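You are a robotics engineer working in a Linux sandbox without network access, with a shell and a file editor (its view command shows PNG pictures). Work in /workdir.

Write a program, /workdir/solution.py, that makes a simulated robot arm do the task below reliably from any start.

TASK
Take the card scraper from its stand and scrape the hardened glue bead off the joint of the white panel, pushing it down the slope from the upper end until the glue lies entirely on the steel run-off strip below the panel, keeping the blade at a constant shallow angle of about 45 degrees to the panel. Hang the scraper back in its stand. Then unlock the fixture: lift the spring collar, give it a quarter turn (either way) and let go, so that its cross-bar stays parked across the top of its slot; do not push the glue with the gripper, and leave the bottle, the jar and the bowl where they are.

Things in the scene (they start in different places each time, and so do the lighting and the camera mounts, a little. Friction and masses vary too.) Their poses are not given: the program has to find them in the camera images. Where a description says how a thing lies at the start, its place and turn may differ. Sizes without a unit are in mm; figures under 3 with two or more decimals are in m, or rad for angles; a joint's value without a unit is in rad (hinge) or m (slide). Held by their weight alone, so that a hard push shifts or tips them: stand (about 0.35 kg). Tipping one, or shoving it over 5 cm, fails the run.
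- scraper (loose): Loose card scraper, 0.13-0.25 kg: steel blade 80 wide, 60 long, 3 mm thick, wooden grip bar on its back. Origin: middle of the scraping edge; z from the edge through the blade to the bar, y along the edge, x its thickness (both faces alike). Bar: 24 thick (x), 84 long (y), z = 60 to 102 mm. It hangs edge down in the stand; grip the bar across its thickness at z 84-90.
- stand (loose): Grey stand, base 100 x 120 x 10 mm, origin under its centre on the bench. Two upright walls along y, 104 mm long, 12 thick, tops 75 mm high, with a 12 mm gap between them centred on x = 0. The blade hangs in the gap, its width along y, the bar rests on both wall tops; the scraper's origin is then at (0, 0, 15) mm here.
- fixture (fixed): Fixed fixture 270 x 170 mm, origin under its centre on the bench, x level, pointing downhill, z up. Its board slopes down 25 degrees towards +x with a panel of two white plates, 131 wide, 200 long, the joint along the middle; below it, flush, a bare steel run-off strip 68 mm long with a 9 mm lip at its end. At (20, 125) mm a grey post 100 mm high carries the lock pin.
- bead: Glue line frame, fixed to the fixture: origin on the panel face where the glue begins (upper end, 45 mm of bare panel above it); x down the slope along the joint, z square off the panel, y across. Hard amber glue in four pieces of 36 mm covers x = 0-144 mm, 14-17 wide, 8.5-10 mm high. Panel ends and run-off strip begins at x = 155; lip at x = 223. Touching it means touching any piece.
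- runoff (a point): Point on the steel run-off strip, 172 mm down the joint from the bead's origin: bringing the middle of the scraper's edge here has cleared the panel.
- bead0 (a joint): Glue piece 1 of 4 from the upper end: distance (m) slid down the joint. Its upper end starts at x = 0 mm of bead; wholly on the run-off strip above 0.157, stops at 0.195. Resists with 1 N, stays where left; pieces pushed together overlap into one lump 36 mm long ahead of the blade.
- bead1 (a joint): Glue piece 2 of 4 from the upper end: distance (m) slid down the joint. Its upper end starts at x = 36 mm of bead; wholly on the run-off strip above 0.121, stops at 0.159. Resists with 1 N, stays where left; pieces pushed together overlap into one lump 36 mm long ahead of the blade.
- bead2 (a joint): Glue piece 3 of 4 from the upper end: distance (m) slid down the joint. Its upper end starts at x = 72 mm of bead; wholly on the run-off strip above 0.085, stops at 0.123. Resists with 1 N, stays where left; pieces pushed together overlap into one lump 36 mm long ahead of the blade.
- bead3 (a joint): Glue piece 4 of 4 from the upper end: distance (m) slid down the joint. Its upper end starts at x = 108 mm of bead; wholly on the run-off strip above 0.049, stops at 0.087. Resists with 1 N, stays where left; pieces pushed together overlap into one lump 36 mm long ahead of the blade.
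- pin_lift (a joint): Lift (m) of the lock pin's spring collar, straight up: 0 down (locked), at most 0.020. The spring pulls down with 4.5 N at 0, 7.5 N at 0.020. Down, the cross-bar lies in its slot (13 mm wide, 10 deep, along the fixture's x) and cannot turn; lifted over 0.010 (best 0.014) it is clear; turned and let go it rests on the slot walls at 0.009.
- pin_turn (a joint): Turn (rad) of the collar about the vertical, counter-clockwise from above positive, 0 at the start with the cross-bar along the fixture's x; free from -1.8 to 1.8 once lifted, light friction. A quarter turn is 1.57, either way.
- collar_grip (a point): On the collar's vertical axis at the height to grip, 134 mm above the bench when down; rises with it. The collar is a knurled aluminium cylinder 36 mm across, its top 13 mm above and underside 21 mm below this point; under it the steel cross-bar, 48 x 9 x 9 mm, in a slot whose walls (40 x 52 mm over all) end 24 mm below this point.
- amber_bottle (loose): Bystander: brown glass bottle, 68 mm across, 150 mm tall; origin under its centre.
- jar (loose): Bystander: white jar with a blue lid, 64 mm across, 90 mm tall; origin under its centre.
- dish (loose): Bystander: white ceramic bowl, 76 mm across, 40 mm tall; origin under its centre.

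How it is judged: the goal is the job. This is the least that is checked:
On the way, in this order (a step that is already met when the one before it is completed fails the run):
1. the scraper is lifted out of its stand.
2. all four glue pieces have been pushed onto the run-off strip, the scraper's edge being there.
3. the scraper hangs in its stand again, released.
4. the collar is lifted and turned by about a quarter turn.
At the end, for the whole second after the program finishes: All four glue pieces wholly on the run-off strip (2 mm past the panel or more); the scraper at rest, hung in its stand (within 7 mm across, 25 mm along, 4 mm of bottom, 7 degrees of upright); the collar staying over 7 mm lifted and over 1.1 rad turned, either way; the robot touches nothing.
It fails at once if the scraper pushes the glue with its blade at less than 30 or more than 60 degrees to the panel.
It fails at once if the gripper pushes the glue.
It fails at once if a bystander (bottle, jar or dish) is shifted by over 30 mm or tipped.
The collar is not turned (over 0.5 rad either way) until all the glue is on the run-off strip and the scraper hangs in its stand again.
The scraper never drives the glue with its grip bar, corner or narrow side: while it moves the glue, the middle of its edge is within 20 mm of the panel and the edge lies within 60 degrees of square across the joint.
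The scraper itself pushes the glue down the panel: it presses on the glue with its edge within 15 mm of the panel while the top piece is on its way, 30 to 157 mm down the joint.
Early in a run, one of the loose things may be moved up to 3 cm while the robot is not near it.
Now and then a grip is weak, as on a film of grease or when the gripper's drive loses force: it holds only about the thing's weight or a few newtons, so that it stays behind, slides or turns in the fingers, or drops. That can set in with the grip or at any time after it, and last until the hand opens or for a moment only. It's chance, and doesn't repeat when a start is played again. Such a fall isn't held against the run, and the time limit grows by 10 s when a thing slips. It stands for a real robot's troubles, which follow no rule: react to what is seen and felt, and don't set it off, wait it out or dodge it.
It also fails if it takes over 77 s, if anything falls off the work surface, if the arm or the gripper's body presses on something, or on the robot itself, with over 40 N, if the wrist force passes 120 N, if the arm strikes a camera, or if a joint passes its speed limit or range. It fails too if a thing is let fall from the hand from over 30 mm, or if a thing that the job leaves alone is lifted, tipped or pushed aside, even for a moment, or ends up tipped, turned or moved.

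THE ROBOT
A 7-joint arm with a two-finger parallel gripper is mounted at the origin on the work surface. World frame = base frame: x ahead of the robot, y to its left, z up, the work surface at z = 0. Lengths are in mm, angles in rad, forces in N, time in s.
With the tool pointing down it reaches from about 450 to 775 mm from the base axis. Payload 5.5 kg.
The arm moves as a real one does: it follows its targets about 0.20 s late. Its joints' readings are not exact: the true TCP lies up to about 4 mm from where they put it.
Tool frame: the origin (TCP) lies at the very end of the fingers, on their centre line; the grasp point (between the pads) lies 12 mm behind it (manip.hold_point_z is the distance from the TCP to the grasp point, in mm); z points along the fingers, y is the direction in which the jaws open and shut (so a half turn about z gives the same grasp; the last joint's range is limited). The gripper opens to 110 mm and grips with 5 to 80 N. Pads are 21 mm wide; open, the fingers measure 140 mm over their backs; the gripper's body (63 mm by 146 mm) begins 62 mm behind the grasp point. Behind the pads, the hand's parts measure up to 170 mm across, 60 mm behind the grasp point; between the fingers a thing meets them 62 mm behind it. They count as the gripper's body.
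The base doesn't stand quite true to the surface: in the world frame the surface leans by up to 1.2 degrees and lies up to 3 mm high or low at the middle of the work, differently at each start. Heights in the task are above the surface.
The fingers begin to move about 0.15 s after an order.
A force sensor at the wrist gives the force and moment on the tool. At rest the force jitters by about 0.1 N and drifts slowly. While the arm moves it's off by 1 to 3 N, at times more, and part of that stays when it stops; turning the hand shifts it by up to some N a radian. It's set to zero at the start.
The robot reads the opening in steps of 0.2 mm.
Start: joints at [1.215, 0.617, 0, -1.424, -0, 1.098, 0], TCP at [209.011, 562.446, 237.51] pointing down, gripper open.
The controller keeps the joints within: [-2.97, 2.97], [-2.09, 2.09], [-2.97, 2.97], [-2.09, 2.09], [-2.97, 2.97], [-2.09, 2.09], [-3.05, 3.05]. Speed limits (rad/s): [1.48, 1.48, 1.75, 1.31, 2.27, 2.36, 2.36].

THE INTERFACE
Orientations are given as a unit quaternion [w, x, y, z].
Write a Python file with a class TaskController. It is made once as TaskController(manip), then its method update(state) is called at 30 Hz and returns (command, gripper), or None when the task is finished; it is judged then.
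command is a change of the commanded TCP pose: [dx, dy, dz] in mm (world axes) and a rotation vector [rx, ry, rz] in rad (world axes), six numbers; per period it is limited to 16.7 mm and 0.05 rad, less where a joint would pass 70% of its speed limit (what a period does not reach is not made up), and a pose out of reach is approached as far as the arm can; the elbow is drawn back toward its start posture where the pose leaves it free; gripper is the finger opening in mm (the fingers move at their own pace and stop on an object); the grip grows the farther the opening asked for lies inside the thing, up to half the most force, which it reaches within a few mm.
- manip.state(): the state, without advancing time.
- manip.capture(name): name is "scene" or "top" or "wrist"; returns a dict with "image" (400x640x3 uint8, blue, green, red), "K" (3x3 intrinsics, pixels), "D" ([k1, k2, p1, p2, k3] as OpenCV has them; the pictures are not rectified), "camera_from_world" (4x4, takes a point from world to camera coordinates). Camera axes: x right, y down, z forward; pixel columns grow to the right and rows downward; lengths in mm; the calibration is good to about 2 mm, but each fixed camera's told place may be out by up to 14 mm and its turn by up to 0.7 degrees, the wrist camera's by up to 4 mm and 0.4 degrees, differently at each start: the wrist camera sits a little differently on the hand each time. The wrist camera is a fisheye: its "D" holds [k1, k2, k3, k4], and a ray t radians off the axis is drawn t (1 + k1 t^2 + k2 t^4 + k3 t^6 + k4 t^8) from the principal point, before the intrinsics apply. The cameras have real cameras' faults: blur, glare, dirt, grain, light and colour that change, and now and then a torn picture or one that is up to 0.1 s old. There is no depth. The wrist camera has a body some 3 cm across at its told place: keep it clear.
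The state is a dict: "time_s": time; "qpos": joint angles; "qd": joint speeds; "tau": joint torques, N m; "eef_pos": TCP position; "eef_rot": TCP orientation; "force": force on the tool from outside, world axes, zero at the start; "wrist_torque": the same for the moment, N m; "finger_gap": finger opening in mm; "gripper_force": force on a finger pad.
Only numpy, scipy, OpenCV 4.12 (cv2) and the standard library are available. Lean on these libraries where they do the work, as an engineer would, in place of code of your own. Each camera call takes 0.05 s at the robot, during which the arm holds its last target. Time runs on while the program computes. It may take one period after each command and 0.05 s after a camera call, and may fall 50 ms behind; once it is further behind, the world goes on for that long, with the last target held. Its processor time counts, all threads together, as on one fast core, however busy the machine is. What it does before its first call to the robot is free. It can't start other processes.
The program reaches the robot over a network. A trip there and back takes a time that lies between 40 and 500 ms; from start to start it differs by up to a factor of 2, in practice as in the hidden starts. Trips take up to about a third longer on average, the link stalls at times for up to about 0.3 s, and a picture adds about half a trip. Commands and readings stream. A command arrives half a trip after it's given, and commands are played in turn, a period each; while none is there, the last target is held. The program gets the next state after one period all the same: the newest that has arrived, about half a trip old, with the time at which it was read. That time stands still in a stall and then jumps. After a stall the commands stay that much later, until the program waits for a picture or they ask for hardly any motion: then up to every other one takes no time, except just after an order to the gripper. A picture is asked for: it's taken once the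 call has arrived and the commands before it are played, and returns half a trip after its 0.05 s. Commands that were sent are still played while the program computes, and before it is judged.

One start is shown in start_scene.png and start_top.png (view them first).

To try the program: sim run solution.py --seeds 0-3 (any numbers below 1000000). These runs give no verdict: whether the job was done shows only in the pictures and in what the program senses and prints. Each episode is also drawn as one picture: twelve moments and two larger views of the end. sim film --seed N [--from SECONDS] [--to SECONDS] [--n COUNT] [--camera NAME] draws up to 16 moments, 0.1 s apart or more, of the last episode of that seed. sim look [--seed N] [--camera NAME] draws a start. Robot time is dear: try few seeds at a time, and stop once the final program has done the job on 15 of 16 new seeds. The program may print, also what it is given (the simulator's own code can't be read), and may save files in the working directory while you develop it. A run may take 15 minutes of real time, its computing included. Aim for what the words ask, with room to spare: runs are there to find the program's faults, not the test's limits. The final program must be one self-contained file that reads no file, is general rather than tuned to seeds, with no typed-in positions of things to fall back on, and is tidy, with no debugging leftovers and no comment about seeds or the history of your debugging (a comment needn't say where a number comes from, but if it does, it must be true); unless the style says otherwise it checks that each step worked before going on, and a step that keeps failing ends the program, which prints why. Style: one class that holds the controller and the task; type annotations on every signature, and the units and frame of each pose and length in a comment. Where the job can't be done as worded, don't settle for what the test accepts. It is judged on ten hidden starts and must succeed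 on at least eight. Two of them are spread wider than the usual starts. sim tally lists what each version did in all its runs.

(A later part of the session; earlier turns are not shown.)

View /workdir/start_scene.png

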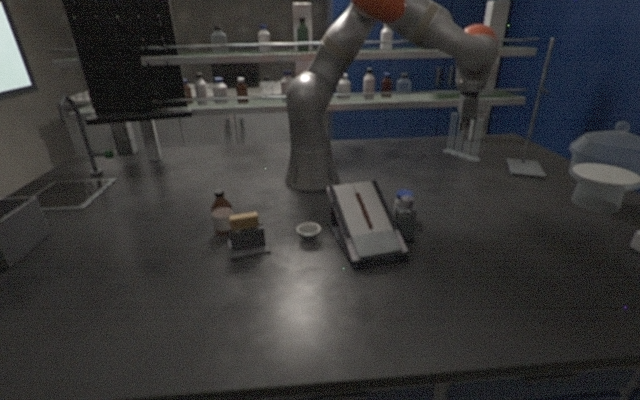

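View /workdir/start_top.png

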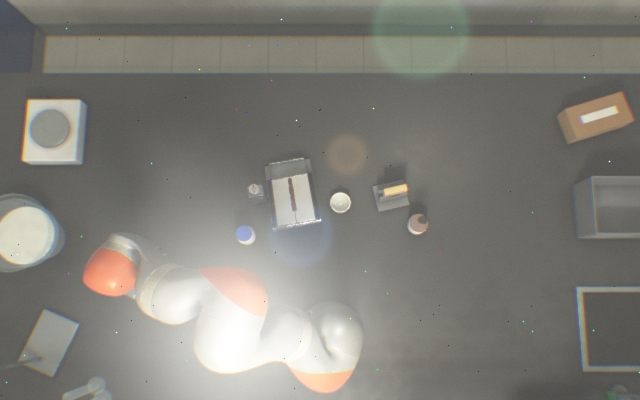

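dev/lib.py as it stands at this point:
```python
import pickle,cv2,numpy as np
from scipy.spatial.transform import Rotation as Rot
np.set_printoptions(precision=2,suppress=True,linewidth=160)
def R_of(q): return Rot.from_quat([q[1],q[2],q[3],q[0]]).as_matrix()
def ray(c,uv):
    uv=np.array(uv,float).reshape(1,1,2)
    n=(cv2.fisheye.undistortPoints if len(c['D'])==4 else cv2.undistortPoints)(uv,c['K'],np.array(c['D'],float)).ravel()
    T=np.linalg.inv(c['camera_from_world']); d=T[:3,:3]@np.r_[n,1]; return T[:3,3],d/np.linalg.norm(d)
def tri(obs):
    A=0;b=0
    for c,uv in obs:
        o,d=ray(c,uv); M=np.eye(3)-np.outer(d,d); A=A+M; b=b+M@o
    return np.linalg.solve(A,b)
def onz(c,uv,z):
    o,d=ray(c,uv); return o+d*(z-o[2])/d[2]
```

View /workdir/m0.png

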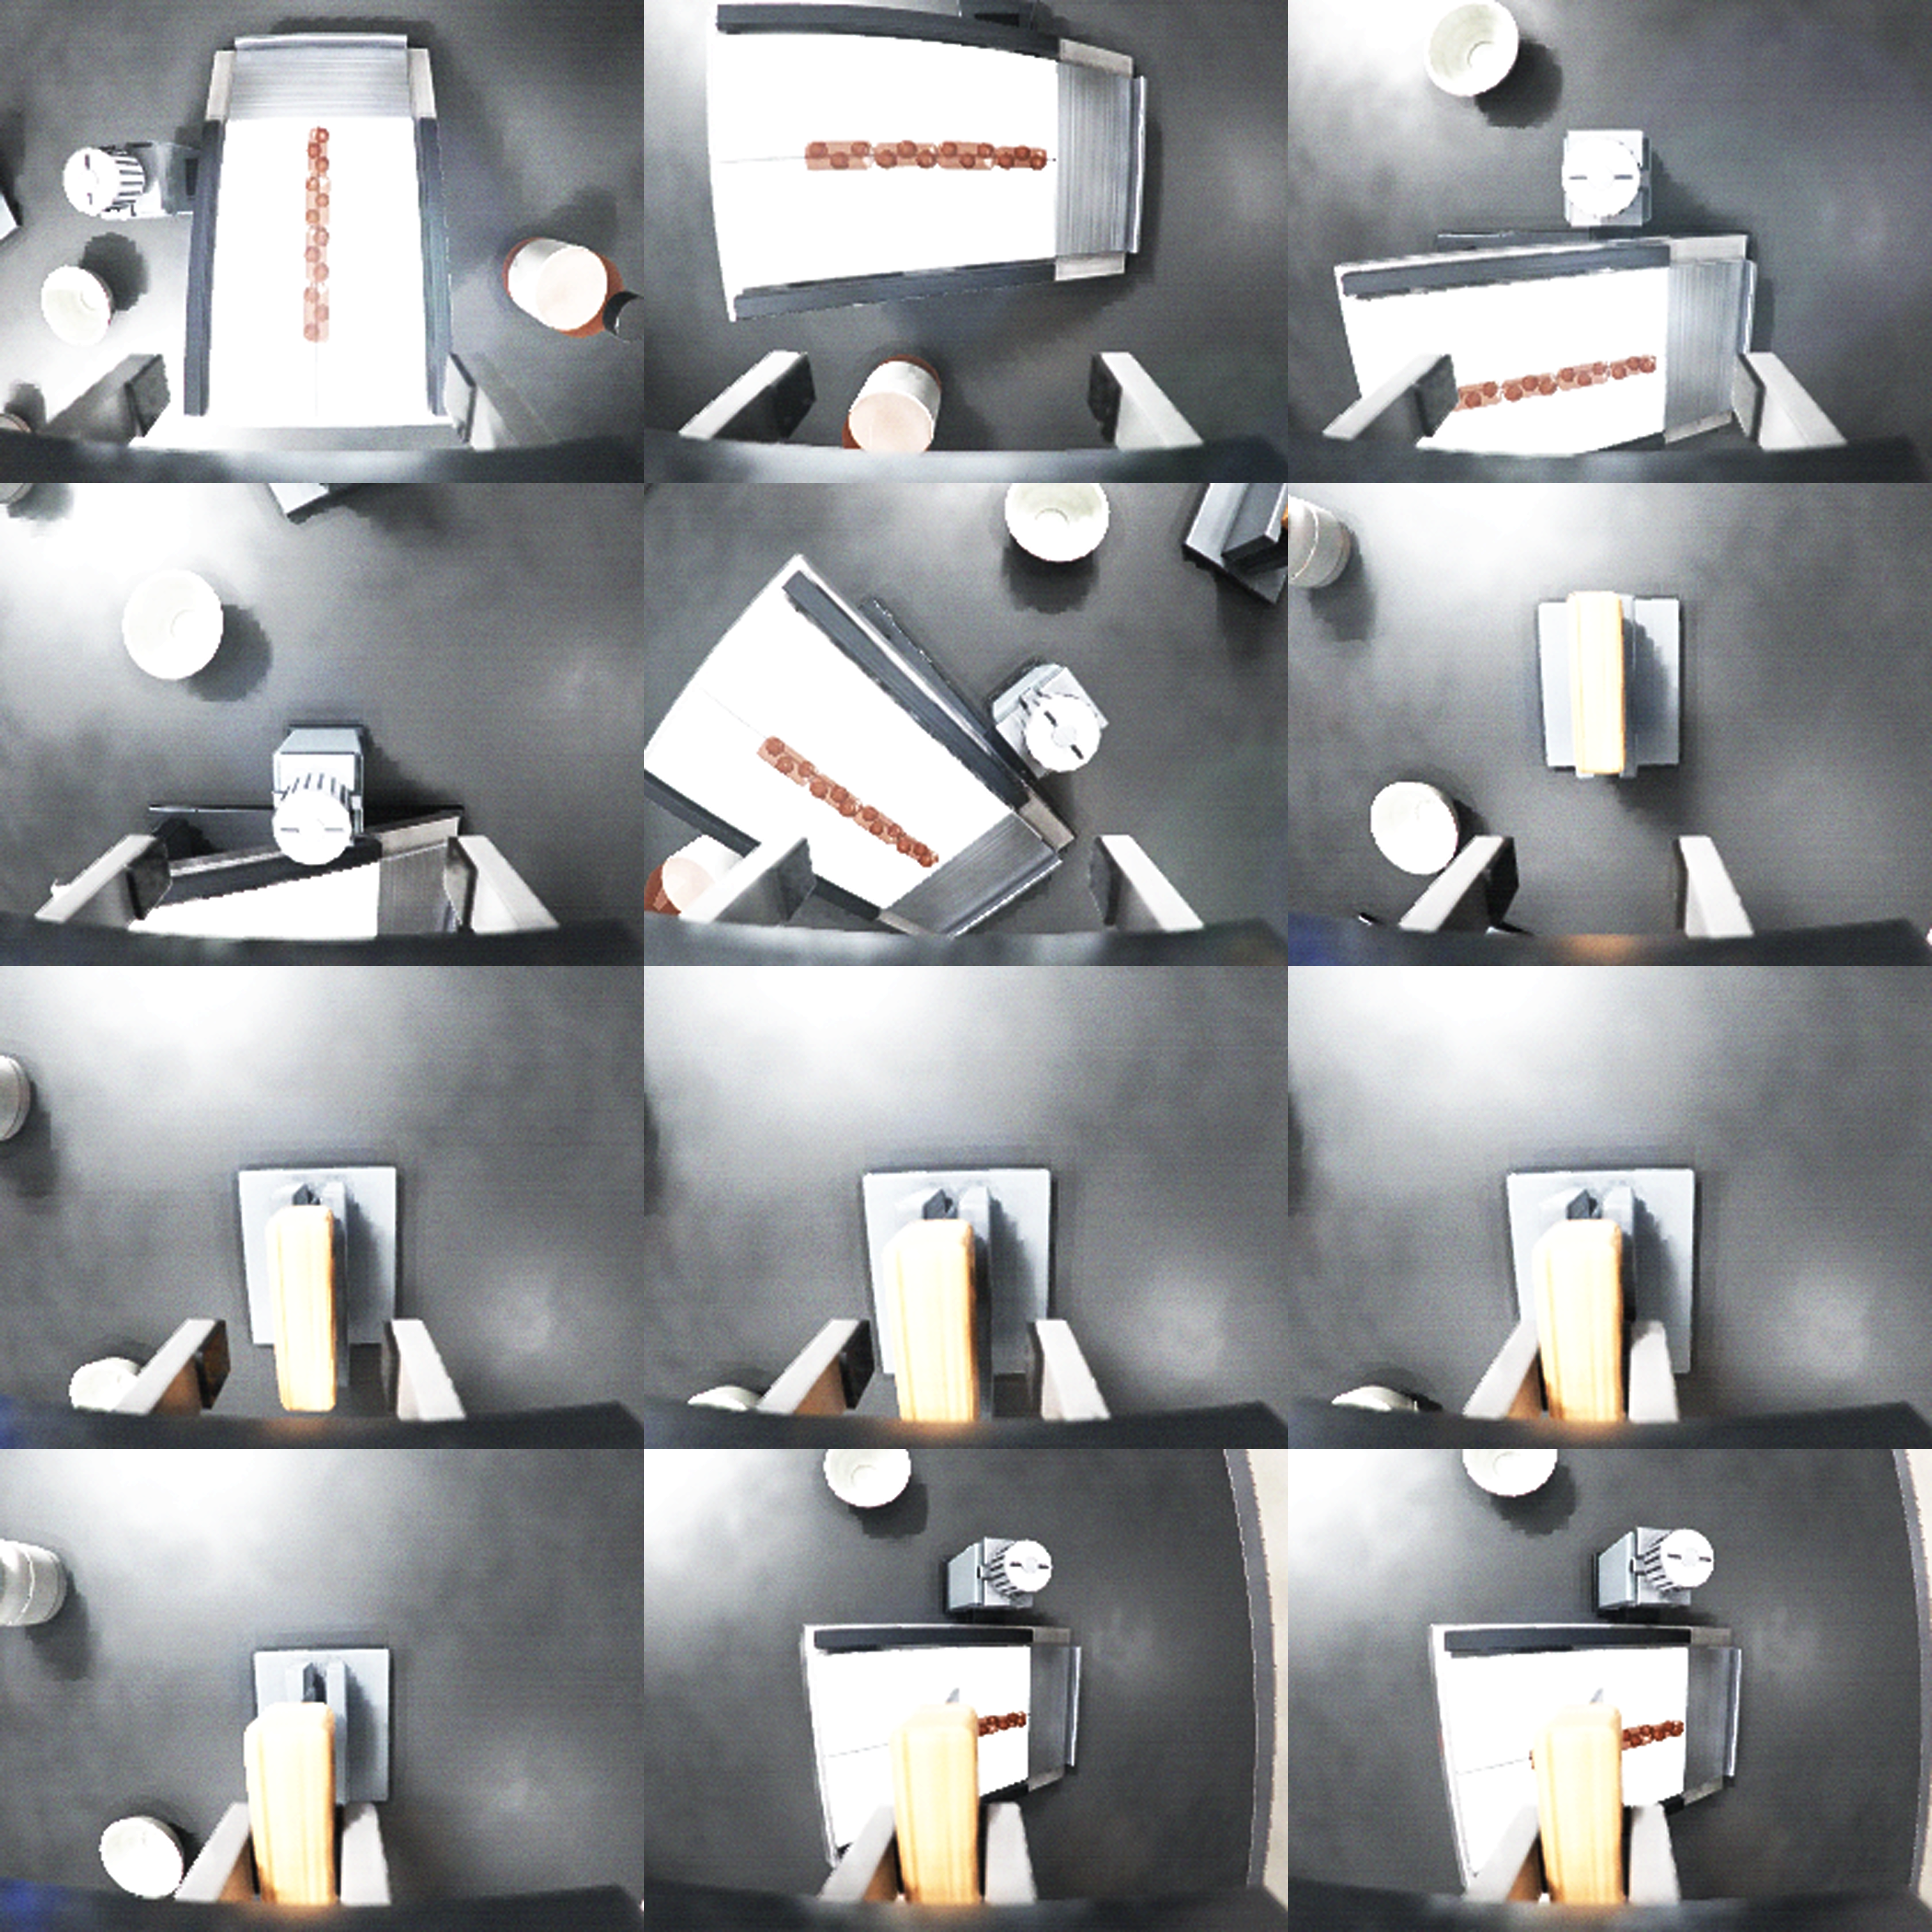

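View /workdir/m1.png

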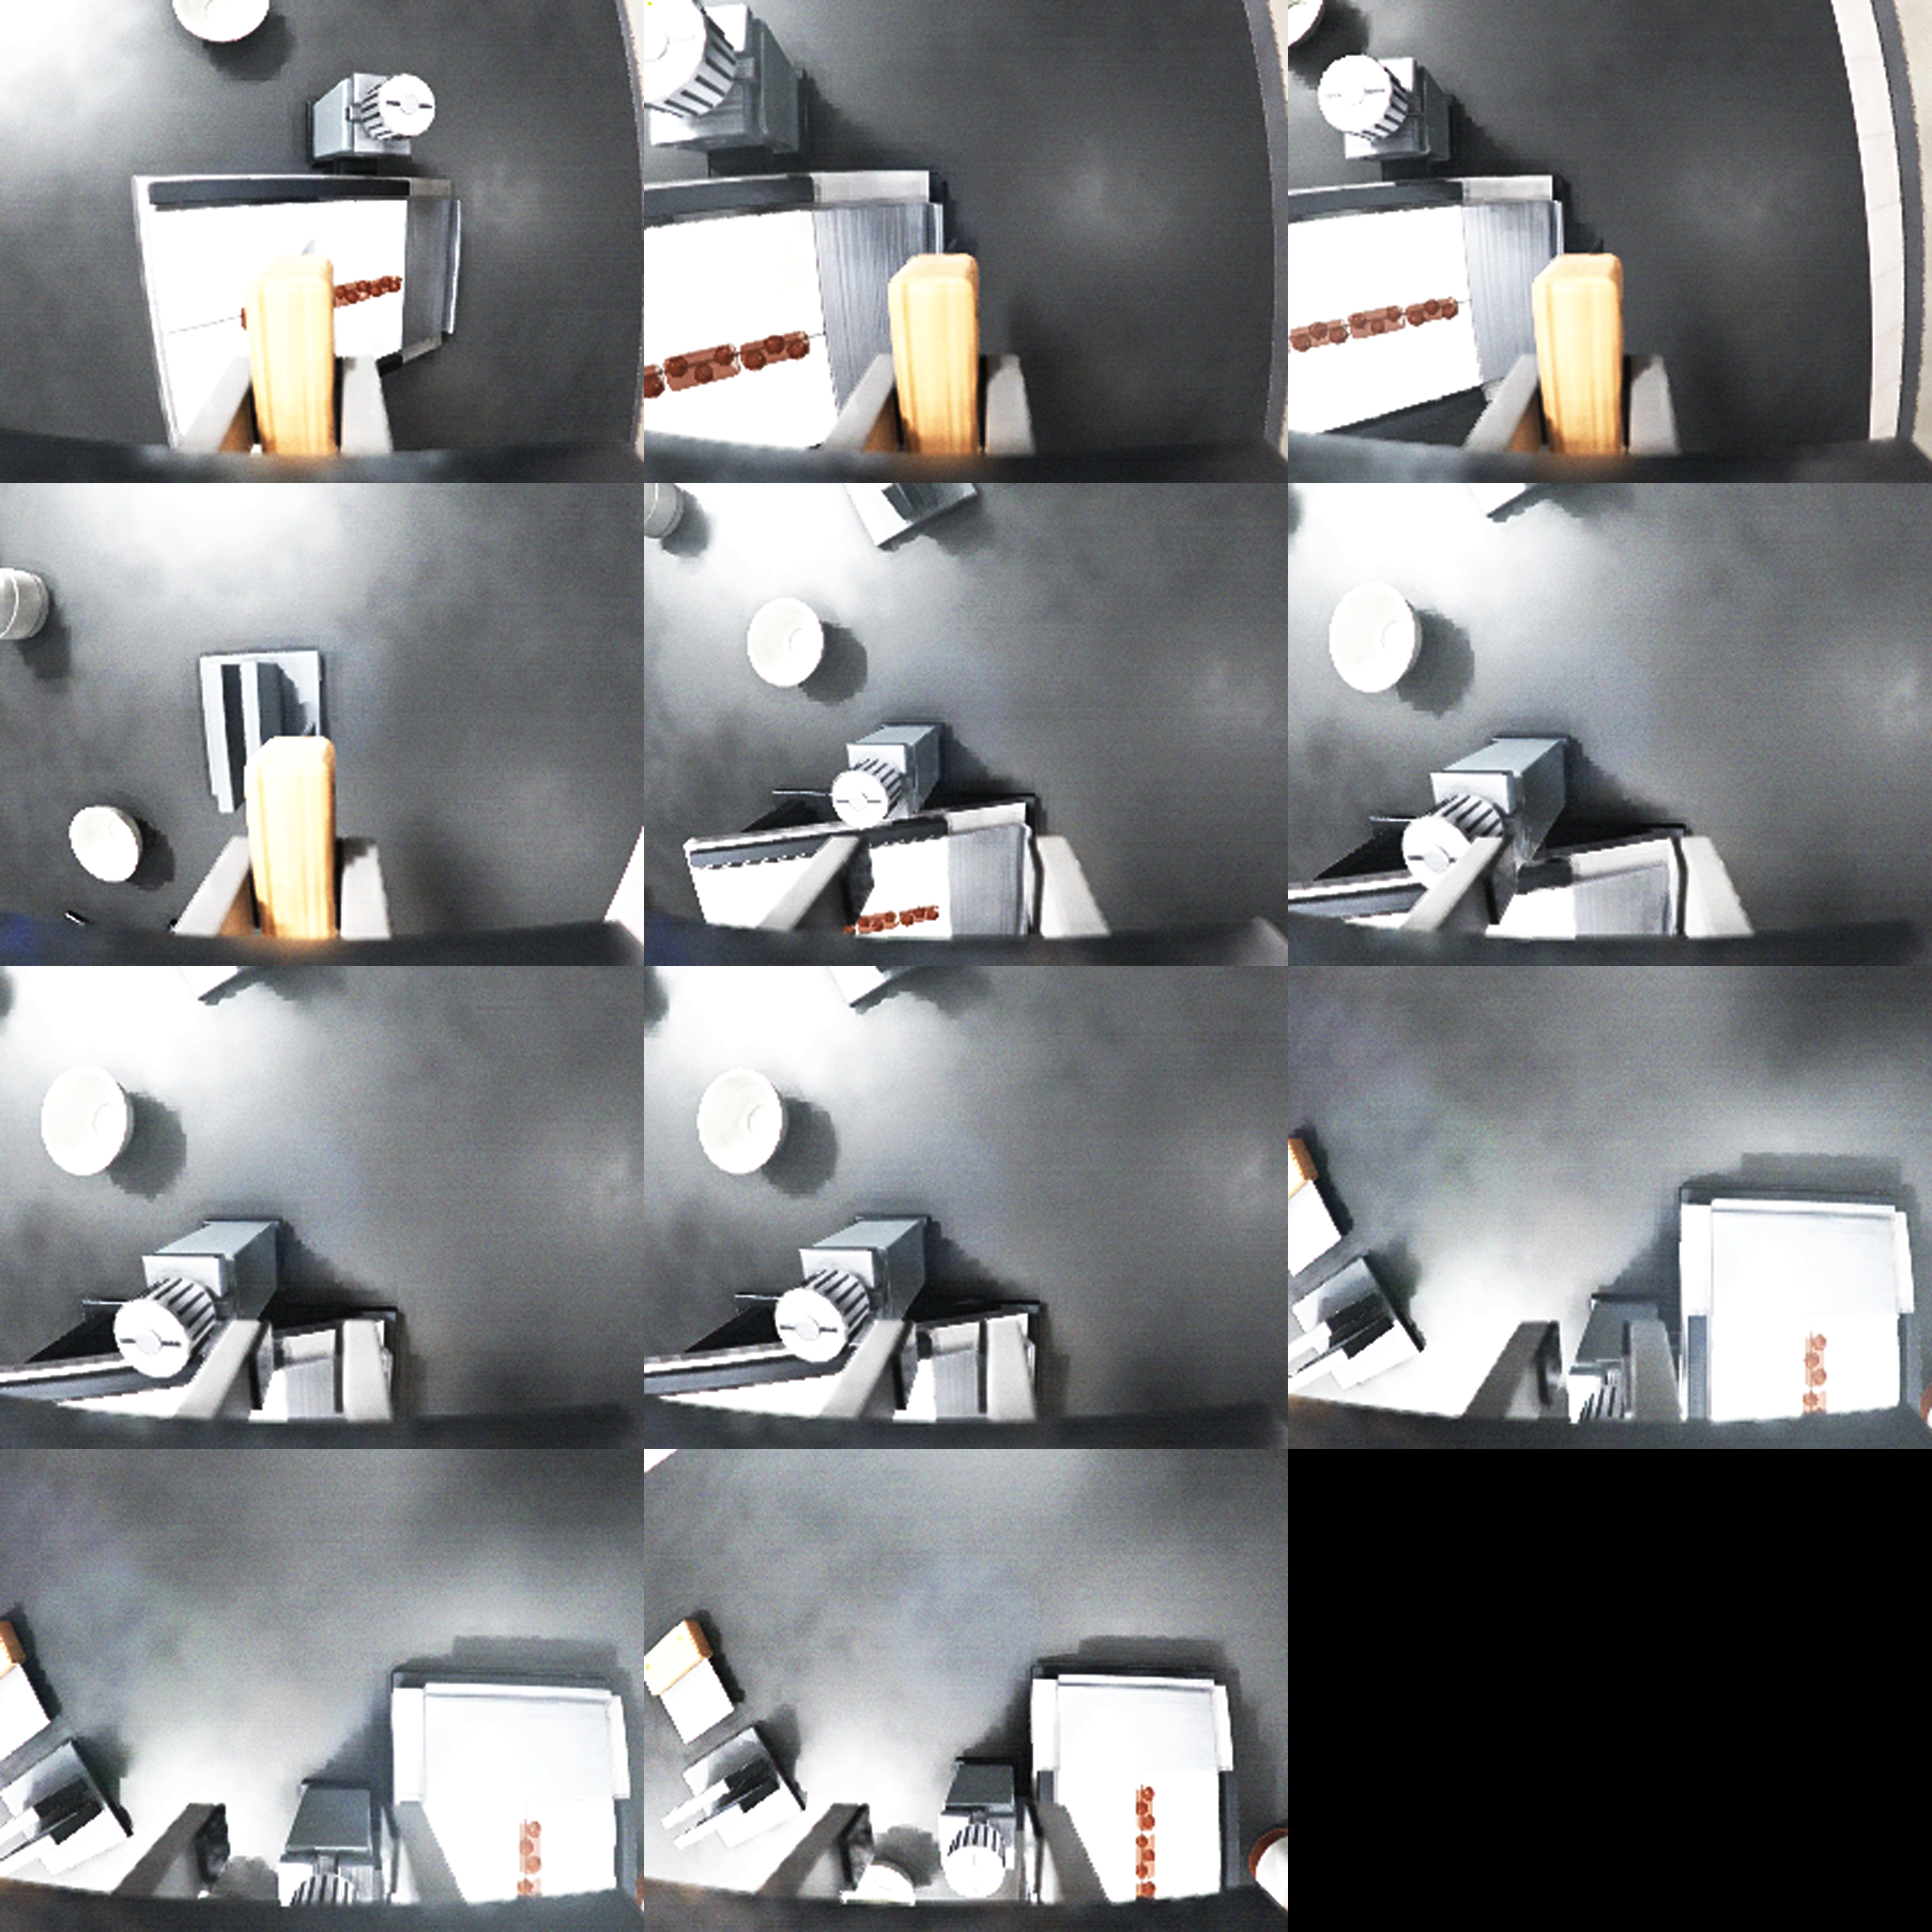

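```bash
cd /workdir; cat > dev/v4.py <<'E'
from lib import *
log,pics=pickle.load(open('data/probe1.pkl','rb'))
for st,p,R,g,tag in log[::10]:
  if 25<st['time_s']<30:
    Rm=R_of(st['eef_rot']); w=st['eef_pos']-283.8*Rm[:,2]
    print(st['qpos'],np.linalg.norm(w-[0,0,360]),np.degrees(Rot.from_matrix(Rm@R.T).as_rotvec()))
E
python3 dev/v4.py; mkdir -p data/top; for s in $(seq 0 39); do f=$(sim look --seed $s --camera top | cut -d' ' -f2); cp $f data/top/$s.png; done; python3 -c "
import cv2,numpy as np
I=[cv2.imread(f'data/top/{i}.png')[110:290,190:480] for i in range(40)]
cv2.imwrite('m.png',np.vstack([np.hstack(I[i:i+5]) for i in range(0,40,5)]))"
```

View /workdir/m.png

```text
[ 0.22  0.31 -0.11 -1.83 -0.03  0.82 -1.36] 501.71164308848165 [0.13 3.01 3.71]
[ 0.14  0.19 -0.15 -2.01 -0.04  0.7  -1.4 ] 440.7460066633266 [0.12 2.5  3.07]
[ 0.06  0.12 -0.2  -2.09 -0.02  0.64 -1.47] 412.955684169543 [0.18 2.17 2.02]
[ 0.01  0.1  -0.23 -2.09  0.01  0.63 -1.54] 412.4170654562237 [0.21 1.37 0.49]
[-0.01  0.1  -0.24 -2.09  0.02  0.63 -1.56] 412.38273174427644 [0.2  1.06 0.  ]
[-0.01  0.1  -0.24 -2.09  0.02  0.63 -1.56] 412.3843484430267 [ 0.2   1.04 -0.02]
[-0.01  0.1  -0.24 -2.09  0.02  0.62 -1.56] 412.3783952411707 [ 0.21  1.1  -0.02]
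[-0.01  0.12 -0.24 -2.09  0.03  0.61 -1.57] 412.3755491858512 [ 0.3   1.44 -0.03]
[-0.02  0.16 -0.23 -2.09  0.05  0.59 -1.58] 412.3526856362098 [ 0.44  2.03 -0.03]
[-0.02  0.18 -0.23 -2.09  0.06  0.57 -1.58] 412.3464234441357 [ 0.51  2.34 -0.04]
[-0.02  0.18 -0.23 -2.09  0.06  0.57 -1.59] 412.3496304716916 [ 0.52  2.36 -0.03]
[-0.02  0.18 -0.23 -2.09  0.06  0.57 -1.59] 412.3528503656636 [ 0.53  2.38 -0.04]
[-0.02  0.18 -0.23 -2.09  0.06  0.57 -1.59] 412.361884710844 [ 0.53  2.41 -0.04]
[-0.02  0.19 -0.23 -2.09  0.06  0.57 -1.59] 412.34792877648334 [ 0.54  2.43 -0.03]
```

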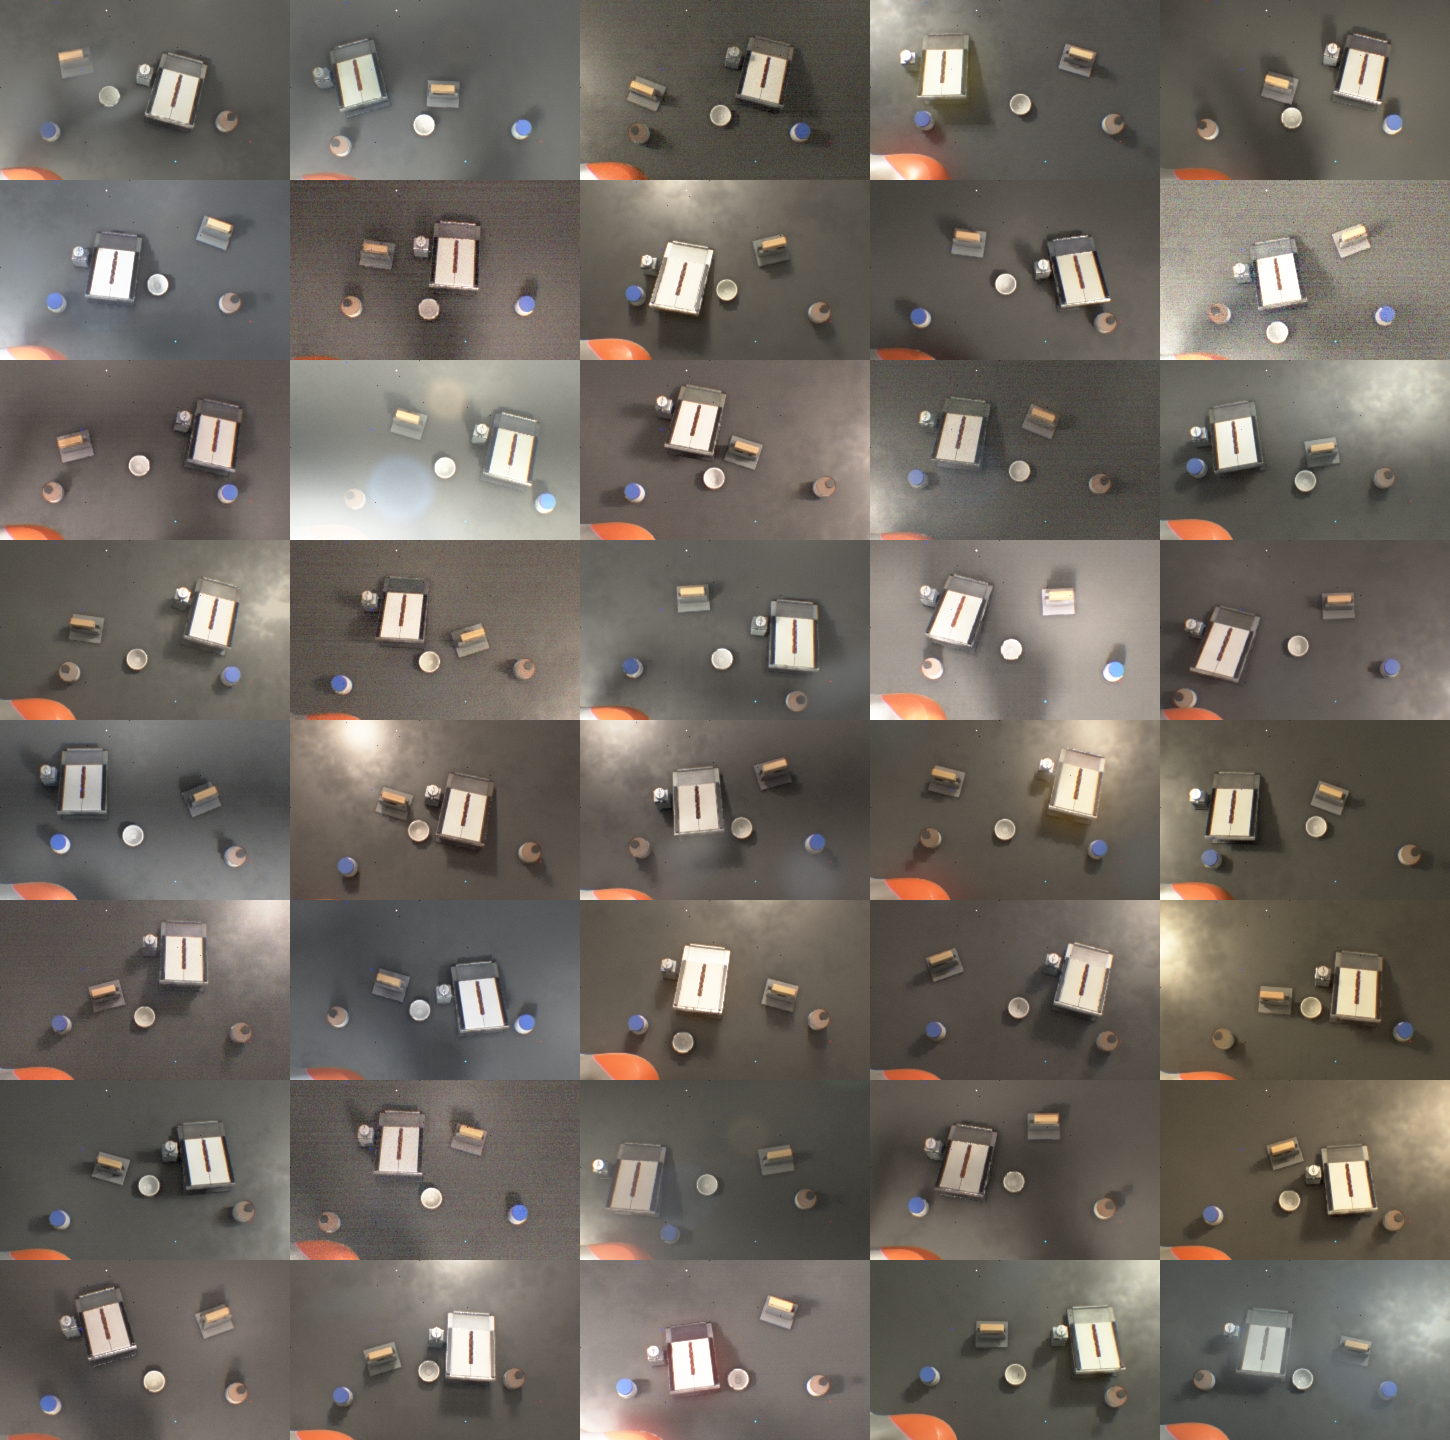

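```bash
cd /workdir; cat > dev/geo.py <<'E'
from lib import *
from scipy.optimize import least_squares
def P(xyz=(0,0,0),x=0,y=0,z=0):
    T=np.eye(4);T[:3,:3]=Rot.from_euler('xyz',[x,y,z],degrees=True).as_matrix();T[:3,3]=xyz;return T
def D(v):
    T=np.eye(4);T[:3,:3]=Rot.from_rotvec(v[3:]).as_matrix();T[:3,3]=v[:3];return T
ap=lambda T,p:p@T[:3,:3].T+T[:3,3]
def proj(c,T,p):
    q=ap(T,p); return cv2.fisheye.distortPoints((q[:,:2]/q[:,2:])[None],c['K'],np.array(c['D'],float))[0]
_,p0=pickle.load(open('data/probe0.pkl','rb'));_,p1=pickle.load(open('data/probe1.pkl','rb'))
W0=[p[1] for p in p0 if p[0]=='wrist'];W1=[p[1] for p in p1]
V=[W1[0],W1[1],W1[2],W1[4],W0[4],W0[3],W1[11],W1[12]]
def ortho(c,T,xr,yr,s=4):
    X,Y=np.meshgrid(np.arange(*xr,1/s),np.arange(*yr,1/s)); uv=proj(c,T,np.c_[X.ravel(),Y.ravel(),0*X.ravel()]).reshape(*X.shape,2).astype('f4')
    I=cv2.remap(c['image'],uv,None,cv2.INTER_CUBIC); return (255*(I/255.)**2.5).astype('u1')
def seg(a,b,n=20): 
    a,b=np.array(a,float),np.array(b,float); return a+(b-a)*np.linspace(0,1,n)[:,None],np.tile((b-a)/np.linalg.norm(b-a),(n,1))
def circ(c,r,n=30):
    t=np.linspace(0,2*np.pi,n,endpoint=False); return np.c_[r*np.cos(t),r*np.sin(t),0*t]+c,np.c_[-np.sin(t),np.cos(t),0*t]
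def model(g):
    B=P([g[0],0,g[1]],y=25); S=[seg([-40,-g[2],0],[150,-g[2],0]),seg([-40,g[2],0],[150,g[2],0]),seg([155,-60,0],[155,60,0])]
    S=[(ap(B,a),b@B[:3,:3].T) for a,b in S]+[circ([20,125,147],g[3])]
    return np.vstack([a for a,b in S]),np.vstack([b for a,b in S])
def meas(c,T,p,t,r):
    u=proj(c,T,p); d=proj(c,T,p+t)-u; d/=np.linalg.norm(d,axis=1)[:,None]; n=np.c_[-d[:,1],d[:,0]]
    s=np.arange(-r-.5,r+.6,.25); m=(u[:,None]+n[:,None]*s[None,:,None]).astype('f4')
    v=cv2.remap(cv2.GaussianBlur(c['image'].astype('f4'),(0,0),.5),m,None,cv2.INTER_CUBIC); g=np.linalg.norm(v[:,4:]-v[:,:-4],axis=2); k=g.argmax(1)
    return u+n*s[2:-2][k][:,None],n,(g.max(1)>20)&(u[:,1]<225)
F0=P([512,-132,0],z=-15.5); x=np.r_[np.zeros(12),-80.7,129.6,65.5,18]
cam=lambda c,x:D(x[6:12])@c['camera_from_world']@F0@D(x[:6])
if __name__=='__main__':
  for r in(4,3,2,1.5,1.5):
    p,t=model(x[12:]); M=[meas(c,cam(c,x),p,t,r) for c in V]
    def f(x):
        p,t=model(x[12:]); return np.concatenate([((proj(c,cam(c,x),p)-u)*n).sum(1)[k] for c,(u,n,k) in zip(V,M)]+[x[6:9]/4,x[9:12]/.007])
    s=least_squares(f,x,loss='cauchy',f_scale=.5,x_scale='jac'); x=s.x; print(x[:3],np.degrees(x[3:6]),x[6:9],np.degrees(x[9:12]),x[12:],np.median(abs(s.fun)))
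  np.save('data/x.npy',x)
  def grid(I,xr,yr,s=4):
    for X in range(-300,300,10):
        if xr[0]<=X<xr[1]:
            for Y in range(-300,300,10): cv2.circle(I,((X-xr[0])*s,(Y-yr[0])*s),2 if X%50==0 and Y%50==0 else 1,(0,0,255) if X%50==0 or Y%50==0 else (0,200,0),-1)
    return I
  xr,yr=(-70,240),(-100,100)
  O=[grid(ortho(c,cam(c,x)@P([x[12],0,x[13]],y=25),xr,yr,3),xr,yr,3) for c in (V[0],V[1],V[4],V[7])]
  xr=yr=(-50,50)
  O2=[grid(ortho(c,cam(c,x)@P([20,125,z]),xr,yr,3),xr,yr,3) for z in(110,100) for c in (V[0],V[2],W1[3],V[3],V[7],W1[14])]
  pad=lambda I:np.pad(I,((0,0),(0,60),(0,0)))
  cv2.imwrite('m.png',np.vstack([np.hstack(O[:2]),np.hstack(O[2:]),pad(np.hstack(O2[:6])),pad(np.hstack(O2[6:]))]))
E
python3 dev/geo.py
```

View /workdir/m.png

```text
[2.96 1.97 3.66] [ 0.14 -0.48  0.58] [2.55 2.38 3.4 ] [-0.1  -0.18  0.13] [-81.   130.22  66.77  18.51] 0.25426235354821836
[2.99 1.98 4.06] [ 0.1  -0.35  0.61] [2.41 2.63 3.77] [-0.05 -0.19  0.14] [-80.84 129.64  66.81  18.61] 0.2358157061623413
[2.69 2.05 4.03] [ 0.15 -0.29  0.54] [2.25 2.69 3.66] [-0.05 -0.13  0.13] [-80.67 129.4   66.85  18.54] 0.23517751463683745
[2.74 2.06 3.92] [ 0.18 -0.29  0.51] [2.2  2.67 3.47] [-0.06 -0.13  0.1 ] [-80.65 129.3   66.86  18.53] 0.24933271684563876
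[2.87 1.99 4.09] [ 0.15 -0.33  0.53] [2.19 2.57 3.74] [-0.06 -0.14  0.11] [-80.72 129.43  66.87  18.56] 0.2471094070946694
```

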